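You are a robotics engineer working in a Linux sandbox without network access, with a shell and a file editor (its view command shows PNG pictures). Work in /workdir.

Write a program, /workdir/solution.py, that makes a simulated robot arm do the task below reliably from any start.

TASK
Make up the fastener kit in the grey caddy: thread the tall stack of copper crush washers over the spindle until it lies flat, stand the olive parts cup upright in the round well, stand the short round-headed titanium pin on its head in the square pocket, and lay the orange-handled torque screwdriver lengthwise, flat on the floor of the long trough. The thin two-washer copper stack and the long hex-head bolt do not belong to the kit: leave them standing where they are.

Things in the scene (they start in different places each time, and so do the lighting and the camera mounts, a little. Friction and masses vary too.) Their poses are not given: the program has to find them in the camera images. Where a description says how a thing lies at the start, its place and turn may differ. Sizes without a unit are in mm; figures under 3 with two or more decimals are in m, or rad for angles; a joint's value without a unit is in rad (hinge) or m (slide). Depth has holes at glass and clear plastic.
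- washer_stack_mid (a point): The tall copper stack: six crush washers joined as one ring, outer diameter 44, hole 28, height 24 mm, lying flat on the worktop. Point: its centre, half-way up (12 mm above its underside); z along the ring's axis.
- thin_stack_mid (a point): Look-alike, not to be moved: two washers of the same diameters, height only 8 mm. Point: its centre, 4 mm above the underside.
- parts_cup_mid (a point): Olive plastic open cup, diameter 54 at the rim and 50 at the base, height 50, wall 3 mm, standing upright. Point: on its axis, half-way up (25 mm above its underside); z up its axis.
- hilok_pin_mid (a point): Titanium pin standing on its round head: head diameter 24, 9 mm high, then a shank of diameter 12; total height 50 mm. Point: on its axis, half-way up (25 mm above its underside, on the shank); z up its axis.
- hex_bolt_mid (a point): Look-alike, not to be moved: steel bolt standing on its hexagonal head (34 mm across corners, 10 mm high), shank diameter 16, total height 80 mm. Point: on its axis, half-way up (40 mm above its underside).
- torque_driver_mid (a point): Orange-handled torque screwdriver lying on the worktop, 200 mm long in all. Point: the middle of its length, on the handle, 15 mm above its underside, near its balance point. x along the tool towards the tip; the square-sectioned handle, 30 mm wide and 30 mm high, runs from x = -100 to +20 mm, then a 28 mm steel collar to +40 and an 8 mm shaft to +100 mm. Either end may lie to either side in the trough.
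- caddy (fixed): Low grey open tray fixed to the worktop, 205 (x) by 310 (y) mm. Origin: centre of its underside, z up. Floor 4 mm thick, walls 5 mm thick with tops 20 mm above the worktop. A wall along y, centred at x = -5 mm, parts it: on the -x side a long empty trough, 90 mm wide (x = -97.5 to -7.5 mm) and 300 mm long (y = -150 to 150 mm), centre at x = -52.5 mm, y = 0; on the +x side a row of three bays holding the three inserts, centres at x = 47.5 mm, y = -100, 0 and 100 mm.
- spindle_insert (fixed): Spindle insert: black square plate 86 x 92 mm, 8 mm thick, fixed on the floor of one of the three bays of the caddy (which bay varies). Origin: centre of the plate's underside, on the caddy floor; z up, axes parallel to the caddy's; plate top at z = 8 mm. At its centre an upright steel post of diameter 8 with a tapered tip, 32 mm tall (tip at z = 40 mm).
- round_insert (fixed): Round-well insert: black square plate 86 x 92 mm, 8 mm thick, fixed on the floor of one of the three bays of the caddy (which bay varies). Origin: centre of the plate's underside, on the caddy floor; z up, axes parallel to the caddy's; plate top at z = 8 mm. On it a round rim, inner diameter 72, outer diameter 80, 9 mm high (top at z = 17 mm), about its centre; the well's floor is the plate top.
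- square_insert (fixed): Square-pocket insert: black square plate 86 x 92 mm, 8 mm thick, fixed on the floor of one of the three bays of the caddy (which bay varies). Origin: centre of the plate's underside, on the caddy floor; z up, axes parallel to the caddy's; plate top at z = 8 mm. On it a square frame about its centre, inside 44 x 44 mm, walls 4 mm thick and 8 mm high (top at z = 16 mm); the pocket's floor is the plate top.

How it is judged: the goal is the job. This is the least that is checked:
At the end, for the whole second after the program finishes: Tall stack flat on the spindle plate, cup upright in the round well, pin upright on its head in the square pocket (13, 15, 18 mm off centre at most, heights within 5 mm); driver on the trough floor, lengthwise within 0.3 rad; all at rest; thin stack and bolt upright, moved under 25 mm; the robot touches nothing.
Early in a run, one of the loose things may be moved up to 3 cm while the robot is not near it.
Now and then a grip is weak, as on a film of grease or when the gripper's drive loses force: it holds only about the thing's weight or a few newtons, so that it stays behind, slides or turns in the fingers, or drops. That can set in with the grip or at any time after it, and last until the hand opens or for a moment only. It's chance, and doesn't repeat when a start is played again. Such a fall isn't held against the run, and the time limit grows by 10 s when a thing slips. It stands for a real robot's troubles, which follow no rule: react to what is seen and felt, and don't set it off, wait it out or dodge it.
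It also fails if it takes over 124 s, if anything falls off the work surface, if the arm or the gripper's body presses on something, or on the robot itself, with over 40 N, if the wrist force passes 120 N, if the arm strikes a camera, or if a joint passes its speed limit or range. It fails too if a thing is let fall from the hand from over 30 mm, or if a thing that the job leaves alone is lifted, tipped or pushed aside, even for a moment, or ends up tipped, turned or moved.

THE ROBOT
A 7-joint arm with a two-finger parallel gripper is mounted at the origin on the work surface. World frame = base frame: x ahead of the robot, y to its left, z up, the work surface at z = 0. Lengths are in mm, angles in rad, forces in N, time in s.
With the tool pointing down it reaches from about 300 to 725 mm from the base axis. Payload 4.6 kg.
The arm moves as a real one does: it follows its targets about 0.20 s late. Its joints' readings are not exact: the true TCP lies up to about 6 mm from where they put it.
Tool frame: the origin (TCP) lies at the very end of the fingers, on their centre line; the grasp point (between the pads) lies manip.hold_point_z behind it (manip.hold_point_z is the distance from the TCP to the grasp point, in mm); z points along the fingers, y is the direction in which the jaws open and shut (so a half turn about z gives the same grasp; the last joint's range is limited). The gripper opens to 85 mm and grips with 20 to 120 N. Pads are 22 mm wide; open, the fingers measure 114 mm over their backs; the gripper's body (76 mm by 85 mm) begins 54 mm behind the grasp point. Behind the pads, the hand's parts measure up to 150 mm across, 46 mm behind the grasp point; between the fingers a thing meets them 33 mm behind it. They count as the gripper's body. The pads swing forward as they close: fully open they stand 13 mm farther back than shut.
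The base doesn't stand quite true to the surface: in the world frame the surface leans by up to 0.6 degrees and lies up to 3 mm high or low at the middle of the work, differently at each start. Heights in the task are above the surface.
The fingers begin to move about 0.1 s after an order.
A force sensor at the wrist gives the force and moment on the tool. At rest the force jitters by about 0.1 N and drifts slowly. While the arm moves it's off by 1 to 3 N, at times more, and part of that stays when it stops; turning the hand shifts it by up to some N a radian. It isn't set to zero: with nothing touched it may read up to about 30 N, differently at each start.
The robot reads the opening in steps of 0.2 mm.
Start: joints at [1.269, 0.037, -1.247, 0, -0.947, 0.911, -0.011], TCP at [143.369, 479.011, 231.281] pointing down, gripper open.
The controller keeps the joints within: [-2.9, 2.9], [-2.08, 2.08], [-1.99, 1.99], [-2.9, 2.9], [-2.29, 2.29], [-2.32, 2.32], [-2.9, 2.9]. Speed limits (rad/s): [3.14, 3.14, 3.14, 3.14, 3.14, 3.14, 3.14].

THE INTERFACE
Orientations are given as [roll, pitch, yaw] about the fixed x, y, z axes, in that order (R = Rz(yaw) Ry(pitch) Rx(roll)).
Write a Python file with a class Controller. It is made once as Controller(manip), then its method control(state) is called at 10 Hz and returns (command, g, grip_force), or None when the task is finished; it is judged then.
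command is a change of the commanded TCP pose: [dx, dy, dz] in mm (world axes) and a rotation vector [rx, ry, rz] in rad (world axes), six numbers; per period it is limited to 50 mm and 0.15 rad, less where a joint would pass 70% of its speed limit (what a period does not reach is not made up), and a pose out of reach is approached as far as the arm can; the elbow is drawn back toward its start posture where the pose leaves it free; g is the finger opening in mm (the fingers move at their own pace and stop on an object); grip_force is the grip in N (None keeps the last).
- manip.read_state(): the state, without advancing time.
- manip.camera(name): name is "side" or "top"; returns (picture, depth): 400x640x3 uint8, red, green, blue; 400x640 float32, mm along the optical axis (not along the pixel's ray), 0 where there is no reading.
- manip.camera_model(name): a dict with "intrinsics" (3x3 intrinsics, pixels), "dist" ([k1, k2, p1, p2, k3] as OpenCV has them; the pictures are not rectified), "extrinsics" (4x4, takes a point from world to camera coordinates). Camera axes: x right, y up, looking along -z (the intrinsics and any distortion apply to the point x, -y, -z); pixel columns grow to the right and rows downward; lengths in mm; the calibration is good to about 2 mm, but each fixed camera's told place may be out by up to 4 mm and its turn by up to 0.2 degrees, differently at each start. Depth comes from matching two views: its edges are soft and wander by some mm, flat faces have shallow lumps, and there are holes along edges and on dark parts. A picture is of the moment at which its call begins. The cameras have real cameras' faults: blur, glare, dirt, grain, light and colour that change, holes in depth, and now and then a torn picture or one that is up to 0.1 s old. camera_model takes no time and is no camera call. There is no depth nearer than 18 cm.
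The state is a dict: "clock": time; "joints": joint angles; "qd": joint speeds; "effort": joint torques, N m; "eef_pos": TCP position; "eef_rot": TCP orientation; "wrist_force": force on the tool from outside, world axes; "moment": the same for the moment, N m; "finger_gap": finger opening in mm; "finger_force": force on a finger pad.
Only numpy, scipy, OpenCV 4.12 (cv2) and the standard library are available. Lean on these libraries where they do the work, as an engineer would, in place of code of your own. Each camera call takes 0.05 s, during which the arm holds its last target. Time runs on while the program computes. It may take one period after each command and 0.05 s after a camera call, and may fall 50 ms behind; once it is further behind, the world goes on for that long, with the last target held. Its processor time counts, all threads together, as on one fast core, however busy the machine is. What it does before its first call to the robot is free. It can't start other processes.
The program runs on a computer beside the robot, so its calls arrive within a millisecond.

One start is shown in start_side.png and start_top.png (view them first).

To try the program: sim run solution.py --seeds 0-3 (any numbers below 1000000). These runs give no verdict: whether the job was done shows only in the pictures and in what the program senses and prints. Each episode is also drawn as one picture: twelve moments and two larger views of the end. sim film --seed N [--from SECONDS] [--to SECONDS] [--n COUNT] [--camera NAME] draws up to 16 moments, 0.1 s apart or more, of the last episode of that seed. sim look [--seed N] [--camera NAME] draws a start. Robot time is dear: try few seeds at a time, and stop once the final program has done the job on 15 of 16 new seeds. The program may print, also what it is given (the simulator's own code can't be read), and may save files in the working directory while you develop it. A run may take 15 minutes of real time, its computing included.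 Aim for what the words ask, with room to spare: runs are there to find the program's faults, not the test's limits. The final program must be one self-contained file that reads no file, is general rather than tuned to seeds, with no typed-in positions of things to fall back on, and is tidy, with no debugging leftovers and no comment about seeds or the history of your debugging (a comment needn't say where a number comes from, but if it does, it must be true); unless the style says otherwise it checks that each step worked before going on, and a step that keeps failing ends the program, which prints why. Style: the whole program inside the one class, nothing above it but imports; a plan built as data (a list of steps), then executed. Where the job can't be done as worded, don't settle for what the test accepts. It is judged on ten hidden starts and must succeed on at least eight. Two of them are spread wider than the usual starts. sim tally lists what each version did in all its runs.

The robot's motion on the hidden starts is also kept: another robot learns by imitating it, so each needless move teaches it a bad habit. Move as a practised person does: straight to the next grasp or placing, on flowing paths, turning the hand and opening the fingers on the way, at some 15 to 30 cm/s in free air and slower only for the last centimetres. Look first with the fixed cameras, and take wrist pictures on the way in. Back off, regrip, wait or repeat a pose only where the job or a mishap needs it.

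View /workdir/start_side.png

View /workdir/start_top.png

```bash
cd /workdir; ls -la; sim --help; sim run --help; sim film --help; sim look --help; nproc; python3 -c "import numpy, scipy, cv2; print(numpy.__version__, scipy.__version__, cv2.__version__)"; python3 -c "import matplotlib"
```

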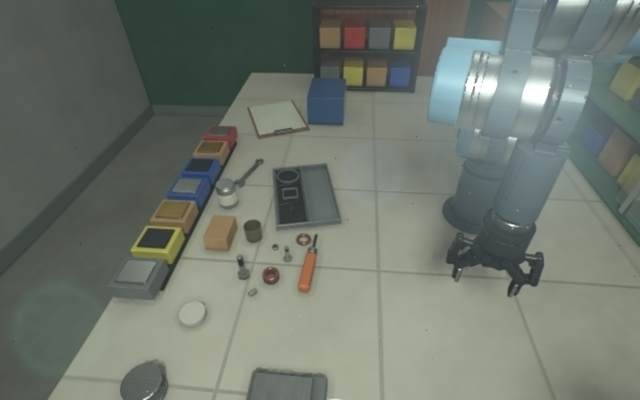

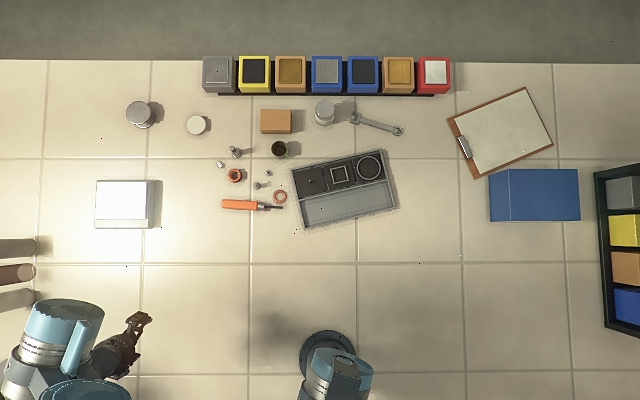

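```text
total 532
drwxr-xr-x  3 agent agent   4096 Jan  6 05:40 .
drwxr-xr-x 23 root  root    4096 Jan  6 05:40 ..
drwxr-xr-x  2 agent agent   4096 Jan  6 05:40 pics
-rw-r--r--  1 agent agent 234986 Jan  1  1970 start_side.png
-rw-r--r--  1 agent agent 294311 Jan  1  1970 start_top.png
usage: sim [-h] {run,look,film,tally} ...

positional arguments:
  {run,look,film,tally}

options:
  -h, --help            show this help message and exit
usage: sim run [-h] [--seeds SEEDS] [--film] program

positional arguments:
  program

options:
  -h, --help     show this help message and exit
  --seeds SEEDS
  --film
usage: sim film [-h] [--seed SEED] [--from START] [--to STOP] [--n N]
                [--camera CAMERA]

options:
  -h, --help       show this help message and exit
  --seed SEED
  --from START
  --to STOP
  --n N
  --camera CAMERA
usage: sim look [-h] [--seed SEED] [--camera CAMERA]

options:
  -h, --help       show this help message and exit
  --seed SEED
  --camera CAMERA
4
2.3.5 1.16.1 4.12.0
Traceback (most recent call last):
  File "<string>", line 1, in <module>
    import matplotlib
ModuleNotFoundError: No module named 'matplotlib'
```

```bash
cd /workdir; mkdir -p data; cat > cap.py <<'E'
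import numpy as np, pickle, time, os
class Controller:
    def __init__(s, m):
        s.m=m
    def control(s, st):
        m=s.m
        d={'st':st,'hz':m.hold_point_z}
        for n in('top','side'):
            d[n]=[m.camera(n) for i in range(6)]
            d[n+'_m']=m.camera_model(n)
        print(st, m.hold_point_z, d['top_m'], d['side_m'], [a for a in dir(m) if a[0]!='_'])
        k=int(abs(d['top_m']['extrinsics'][0][3])*1000) 
        print('file',k)
        pickle.dump(d,open('/workdir/data/cap_%d.pkl'%k,'wb'))
        return None
E
time sim run cap.py --seeds 0-5; ls data pics
```

```text
seed 0: ran (1.9 s)
  peaks (forces smoothed over 0.04 s; joint_speed as a share of its limit): {'wrist_N': 0.05, 'joint_speed': 0.0}
  printed:
    {'clock': 0.0, 'joints': array([ 1.26868815e+00,  3.71741391e-02, -1.24718808e+00,  6.36246238e-05,
           -9.47189384e-01,  9.10665419e-01, -1.12763393e-02]), 'qd': array([-0.00359274, -0.00142784, -0.00304019, -0.00030504,  0.0021053 ,
            0.0056827 ,  0.0004831 ]), 'effort': array([-1.28968600e-01, -5.04844962e+01,  4.82925400e+01, -2.44114342e+00,
            7.12101020e+00,  2.74117478e-03,  6.39208869e-02]), 'eef_pos': array([143.29185787, 478.84344668, 231.03142871]), 'eef_rot': array([-3.14152461e+00,  6.23643494e-04,  1.27994860e+00]), 'wrist_force': array([  7.85459641,  15.39814538, -25.81113266]), 'moment': array([ 0.38102195, -0.47852347, -0.17146233]), 'finger_force': 0.0, 'finger_gap': 85.412} 18.700000000000003 {'intrinsics': array([[360.09444444,   0.        , 323.37777778],
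           [  0.        , 359.63888889, 199.73888889],
           [  0.        ,   0.        ,   1.        ]]), 'dist': array([-0.0562 ,  0.06441,  0.0006 ,  0.00081, -0.02084]), 'extrinsics': array([[-5.92659154e-03, -9.99976926e-01, -3.32007540e-03,
             1.46375041e+01],
           [ 9.95966814e-01, -6.20000455e-03,  8.95079057e-02,
            -5.14622220e+02],
           [-8.95264248e-02, -2.77620812e-03,  9.95980578e-01,
            -1.15234873e+03],
           [ 0.00000000e+00,  0.00000000e+00,  0.00000000e+00,
             1.00000000e+00]])} {'intrinsics': array([[366.26666667,   0.        , 319.5       ],
           [  0.        , 366.26666667, 199.5       ],
           [  0.        ,   0.        ,   1.        ]]), 'dist': array([-0.05,  0.06,  0.  ,  0.  ,  0.  ]), 'extrinsics': array([[-9.89251516e-01, -1.45539760e-01,  1.41285688e-02,
             5.09190313e+02],
           [ 1.04777274e-01, -6.38137474e-01,  7.62759653e-01,
            -8.95770559e+01],
           [-1.01995887e-01,  7.56041496e-01,  6.46527722e-01,
            -1.13811027e+03],
           [ 0.00000000e+00,  0.00000000e+00,  0.00000000e+00,
             1.00000000e+00]])} ['Unreachable', 'camera', 'camera_model', 'hold_point_z', 'read_state']
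    file 14637
seed 1: ran (1.9 s)
  peaks (forces smoothed over 0.04 s; joint_speed as a share of its limit): {'wrist_N': 0.04, 'joint_speed': 0.0}
  printed:
    {'clock': 0.0, 'joints': array([ 1.26870614e+00,  3.71417510e-02, -1.24720855e+00,  4.95925079e-05,
           -9.47187112e-01,  9.10706419e-01, -1.13063410e-02]), 'qd': array([-0.00309959, -0.00112256,  0.00361413,  0.00278808,  0.00294758,
            0.00336204,  0.00151323]), 'effort': array([-4.80382797e-01, -5.50669843e+01,  4.82807211e+01, -2.40393650e+00,
            7.26736113e+00, -1.90175637e-03,  6.29238845e-02]), 'eef_pos': array([143.2838325 , 478.82595547, 231.03795158]), 'eef_rot': array([-3.14153774e+00,  6.50601778e-04,  1.27999263e+00]), 'wrist_force': array([  2.37636641, -14.46445676,  -6.6499475 ]), 'moment': array([-0.16176914,  0.04113822, -0.16375215]), 'finger_force': 0.0, 'finger_gap': 85.412} 18.700000000000003 {'intrinsics': array([[360.09444444,   0.        , 323.37777778],
           [  0.        , 359.63888889, 199.73888889],
           [  0.        ,   0.        ,   1.        ]]), 'dist': array([-0.0562 ,  0.06441,  0.0006 ,  0.00081, -0.02084]), 'extrinsics': array([[-2.05124285e-02, -9.99789479e-01,  4.88489923e-04,
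             3.27332731e+01],
           [ 9.95740722e-01, -2.03854290e-02,  8.99157839e-02,
            -5.10445903e+02],
           [-8.98868966e-02,  2.33080040e-03,  9.95949252e-01,
            -1.17412806e+03],
           [ 0.00000000e+00,  0.00000000e+00,  0.00000000e+00,
             1.00000000e+00]])} {'intrinsics': array([[366.26666667,   0.        , 319.5       ],
           [  0.        , 366.26666667, 199.5       ],
           [  0.        ,   0.        ,   1.        ]]), 'dist': array([-0.05,  0.06,  0.  ,  0.  ,  0.  ]), 'extrinsics': array([[-9.93308084e-01, -1.15143032e-01, -9.00739811e-03,
             5.10558486e+02],
           [ 6.78835876e-02, -6.45147791e-01,  7.61036232e-01,
            -6.11865175e+01],
           [-9.34391221e-02,  7.55331987e-01,  6.48646838e-01,
            -1.16217786e+03],
           [ 0.00000000e+00,  0.00000000e+00,  0.00000000e+00,
             1.00000000e+00]])} ['Unreachable', 'camera', 'camera_model', 'hold_point_z', 'read_state']
    file 32733
seed 2: ran (1.9 s)
  peaks (forces smoothed over 0.04 s; joint_speed as a share of its limit): {'wrist_N': 0.05, 'joint_speed': 0.0}
  printed:
    {'clock': 0.0, 'joints': array([ 1.26872284e+00,  3.71332577e-02, -1.24719951e+00,  6.20017695e-05,
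           -9.47200876e-01,  9.10717180e-01, -1.12964571e-02]), 'qd': array([ 0.00242415,  0.00039423,  0.00253791, -0.00264471,  0.00044568,
            0.00048373,  0.00066089]), 'effort': array([-4.27399775e-02, -5.57647202e+01,  4.82322253e+01, -2.98995772e+00,
            7.12129173e+00,  1.21504260e-02, -1.11345221e-02]), 'eef_pos': array([143.26837395, 478.82382575, 231.04502965]), 'eef_rot': array([-3.14152577e+00,  6.57455509e-04,  1.28000296e+00]), 'wrist_force': array([ -0.58457136,  -5.68866315, -22.09318729]), 'moment': array([ 0.17759812,  0.31255859, -0.08648847]), 'finger_force': 0.0, 'finger_gap': 85.412} 18.700000000000003 {'intrinsics': array([[360.09444444,   0.        , 323.37777778],
           [  0.        , 359.63888889, 199.73888889],
           [  0.        ,   0.        ,   1.        ]]), 'dist': array([-0.0562 ,  0.06441,  0.0006 ,  0.00081, -0.02084]), 'extrinsics': array([[ 1.24322612e-02, -9.99727437e-01,  1.97608588e-02,
             4.29751561e+00],
           [ 9.95423570e-01,  1.42465144e-02,  9.44931357e-02,
            -5.14488338e+02],
           [-9.47489037e-02,  1.84956612e-02,  9.95329370e-01,
            -1.17542586e+03],
           [ 0.00000000e+00,  0.00000000e+00,  0.00000000e+00,
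             1.00000000e+00]])} {'intrinsics': array([[366.26666667,   0.        , 319.5       ],
           [  0.        , 366.26666667, 199.5       ],
           [  0.        ,   0.        ,   1.        ]]), 'dist': array([-0.05,  0.06,  0.  ,  0.  ,  0.  ]), 'extrinsics': array([[-9.88837313e-01, -1.48987259e-01,  1.88788829e-03,
             5.18160495e+02],
           [ 9.89992364e-02, -6.47489046e-01,  7.55617023e-01,
            -8.92033507e+01],
           [-1.11354922e-01,  7.47369207e-01,  6.55010954e-01,
            -1.16856760e+03],
           [ 0.00000000e+00,  0.00000000e+00,  0.00000000e+00,
             1.00000000e+00]])} ['Unreachable', 'camera', 'camera_model', 'hold_point_z', 'read_state']
    file 4297
seed 3: ran (1.9 s)
  peaks (forces smoothed over 0.04 s; joint_speed as a share of its limit): {'wrist_N': 0.03, 'joint_speed': 0.0}
  printed:
    {'clock': 0.0, 'joints': array([ 1.26870474e+00,  3.71285424e-02, -1.24703972e+00,  5.85770933e-05,
           -9.47165149e-01,  9.10697221e-01, -1.12915773e-02]), 'qd': array([ 3.02906780e-04,  1.12401186e-03, -1.83679510e-04, -1.94862963e-03,
            3.09574458e-04, -1.96701654e-03, -3.63747465e-06]), 'effort': array([ 4.70159286e-01, -5.56453673e+01,  5.26174729e+01, -2.41404747e+00,
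            5.33138153e+00,  4.68515371e-02,  7.74017351e-02]), 'eef_pos': array([143.30188196, 478.89558159, 231.12954363]), 'eef_rot': array([-3.14153154e+00,  4.37322762e-04,  1.27997900e+00]), 'wrist_force': array([ 7.2026303 , -0.15682069,  0.42289647]), 'moment': array([-0.00124876, -0.09660644, -0.05841591]), 'finger_force': 0.0, 'finger_gap': 85.412} 18.700000000000003 {'intrinsics': array([[360.09444444,   0.        , 323.37777778],
           [  0.        , 359.63888889, 199.73888889],
           [  0.        ,   0.        ,   1.        ]]), 'dist': array([-0.0562 ,  0.06441,  0.0006 ,  0.00081, -0.02084]), 'extrinsics': array([[ 2.34236033e-02, -9.99649287e-01, -1.23546476e-02,
             2.77109750e+01],
           [ 9.96960170e-01,  2.24384654e-02,  7.46118890e-02,
            -4.95010964e+02],
           [-7.43085023e-02, -1.40647709e-02,  9.97136113e-01,
            -1.18107590e+03],
           [ 0.00000000e+00,  0.00000000e+00,  0.00000000e+00,
             1.00000000e+00]])} {'intrinsics': array([[366.26666667,   0.        , 319.5       ],
           [  0.        , 366.26666667, 199.5       ],
           [  0.        ,   0.        ,   1.        ]]), 'dist': array([-0.05,  0.06,  0.  ,  0.  ,  0.  ]), 'extrinsics': array([[-9.90048111e-01, -1.40709848e-01, -2.34004019e-03,
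             4.93671044e+02],
           [ 8.57994629e-02, -6.16706556e-01,  7.82503340e-01,
            -9.23721004e+01],
           [-1.11549044e-01,  7.74515179e-01,  6.22641990e-01,
            -1.14780925e+03],
           [ 0.00000000e+00,  0.00000000e+00,  0.00000000e+00,
             1.00000000e+00]])} ['Unreachable', 'camera', 'camera_model', 'hold_point_z', 'read_state']
    file 27710
seed 4: ran (1.9 s)
  peaks (forces smoothed over 0.04 s; joint_speed as a share of its limit): {'wrist_N': 0.04, 'joint_speed': 0.0}
  printed:
    {'clock': 0.0, 'joints': array([ 1.26870837e+00,  3.71383851e-02, -1.24703192e+00,  7.29189666e-05,
           -9.47184412e-01,  9.10697777e-01, -1.13242455e-02]), 'qd': array([-0.00118945, -0.00265842, -0.00113625,  0.00110128,  0.00094379,
           -0.00143243,  0.00015201]), 'effort': array([-3.33922656e-01, -5.51422003e+01,  5.25573256e+01, -2.45089673e+00,
            7.19720734e+00,  6.73797956e-02, -2.79517466e-02]), 'eef_pos': array([143.29171868, 478.89152613, 231.12622831]), 'eef_rot': array([-3.14151752e+00,  4.59024358e-04,  1.28001937e+00]), 'wrist_force': array([-17.78072199,  -1.37083182,  -5.4452584 ]), 'moment': array([ 0.0256589 ,  0.55627755, -0.18519531]), 'finger_force': 0.0, 'finger_gap': 85.412} 18.700000000000003 {'intrinsics': array([[360.09444444,   0.        , 323.37777778],
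           [  0.        , 359.63888889, 199.73888889],
           [  0.        ,   0.        ,   1.        ]]), 'dist': array([-0.0562 ,  0.06441,  0.0006 ,  0.00081, -0.02084]), 'extrinsics': array([[ 1.45175969e-02, -9.99783445e-01, -1.49098035e-02,
             2.68468777e+01],
           [ 9.95099779e-01,  1.29878244e-02,  9.80191109e-02,
            -5.20445550e+02],
           [-9.78042385e-02, -1.62597441e-02,  9.95072837e-01,
            -1.17444538e+03],
           [ 0.00000000e+00,  0.00000000e+00,  0.00000000e+00,
             1.00000000e+00]])} {'intrinsics': array([[366.26666667,   0.        , 319.5       ],
           [  0.        , 366.26666667, 199.5       ],
           [  0.        ,   0.        ,   1.        ]]), 'dist': array([-0.05,  0.06,  0.  ,  0.  ,  0.  ]), 'extrinsics': array([[-9.95656306e-01, -9.23679216e-02,  1.16913695e-02,
             4.85254185e+02],
           [ 6.92976946e-02, -6.51335021e-01,  7.55619296e-01,
            -8.22064975e+01],
           [-6.21799855e-02,  7.53147302e-01,  6.54906704e-01,
            -1.16748991e+03],
           [ 0.00000000e+00,  0.00000000e+00,  0.00000000e+00,
             1.00000000e+00]])} ['Unreachable', 'camera', 'camera_model', 'hold_point_z', 'read_state']
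    file 26846
seed 5: ran (1.9 s)
  peaks (forces smoothed over 0.04 s; joint_speed as a share of its limit): {'wrist_N': 0.03, 'joint_speed': 0.0}
  printed:
    {'clock': 0.0, 'joints': array([ 1.26871027e+00,  3.71161398e-02, -1.24720772e+00,  3.76952524e-05,
           -9.47178286e-01,  9.10677206e-01, -1.13286538e-02]), 'qd': array([-0.00181548, -0.00405394,  0.00061024, -0.00030654,  0.00174235,
           -0.005193  , -0.00222955]), 'effort': array([-1.00442299e-01, -5.59077955e+01,  4.83115586e+01, -3.11103591e+00,
            7.06432089e+00, -1.74704410e-03,  9.22546773e-02]), 'eef_pos': array([143.2921007 , 478.84079362, 231.05220331]), 'eef_rot': array([-3.14154987e+00,  5.86251131e-04,  1.28001570e+00]), 'wrist_force': array([  3.6490652 , -18.15694865,  -3.50487296]), 'moment': array([-1.07474089, -0.35767186,  0.74903103]), 'finger_force': 0.0, 'finger_gap': 85.412} 18.700000000000003 {'intrinsics': array([[360.09444444,   0.        , 323.37777778],
           [  0.        , 359.63888889, 199.73888889],
           [  0.        ,   0.        ,   1.        ]]), 'dist': array([-0.0562 ,  0.06441,  0.0006 ,  0.00081, -0.02084]), 'extrinsics': array([[-1.47738145e-02, -9.99853801e-01,  8.60874785e-03,
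             2.15479514e+01],
           [ 9.96403658e-01, -1.40033117e-02,  8.35682869e-02,
            -5.03073189e+02],
           [-8.34355183e-02,  9.81241021e-03,  9.96464867e-01,
            -1.16602637e+03],
           [ 0.00000000e+00,  0.00000000e+00,  0.00000000e+00,
             1.00000000e+00]])} {'intrinsics': array([[366.26666667,   0.        , 319.5       ],
           [  0.        , 366.26666667, 199.5       ],
           [  0.        ,   0.        ,   1.        ]]), 'dist': array([-0.05,  0.06,  0.  ,  0.  ,  0.  ]), 'extrinsics': array([[-9.92129018e-01, -1.23326771e-01, -2.16914577e-02,
             5.03726647e+02],
           [ 6.28554146e-02, -6.40302974e-01,  7.65546405e-01,
            -7.90028799e+01],
           [-1.08301471e-01,  7.58157377e-01,  6.43014917e-01,
            -1.15522352e+03],
           [ 0.00000000e+00,  0.00000000e+00,  0.00000000e+00,
             1.00000000e+00]])} ['Unreachable', 'camera', 'camera_model', 'hold_point_z', 'read_state']
    file 21547
6 run
data:
cap_14637.pkl
cap_21547.pkl
cap_26846.pkl
cap_27710.pkl
cap_32733.pkl
cap_4297.pkl

pics:

real	0m26.002s
user	0m0.033s
sys	0m0.018s
```

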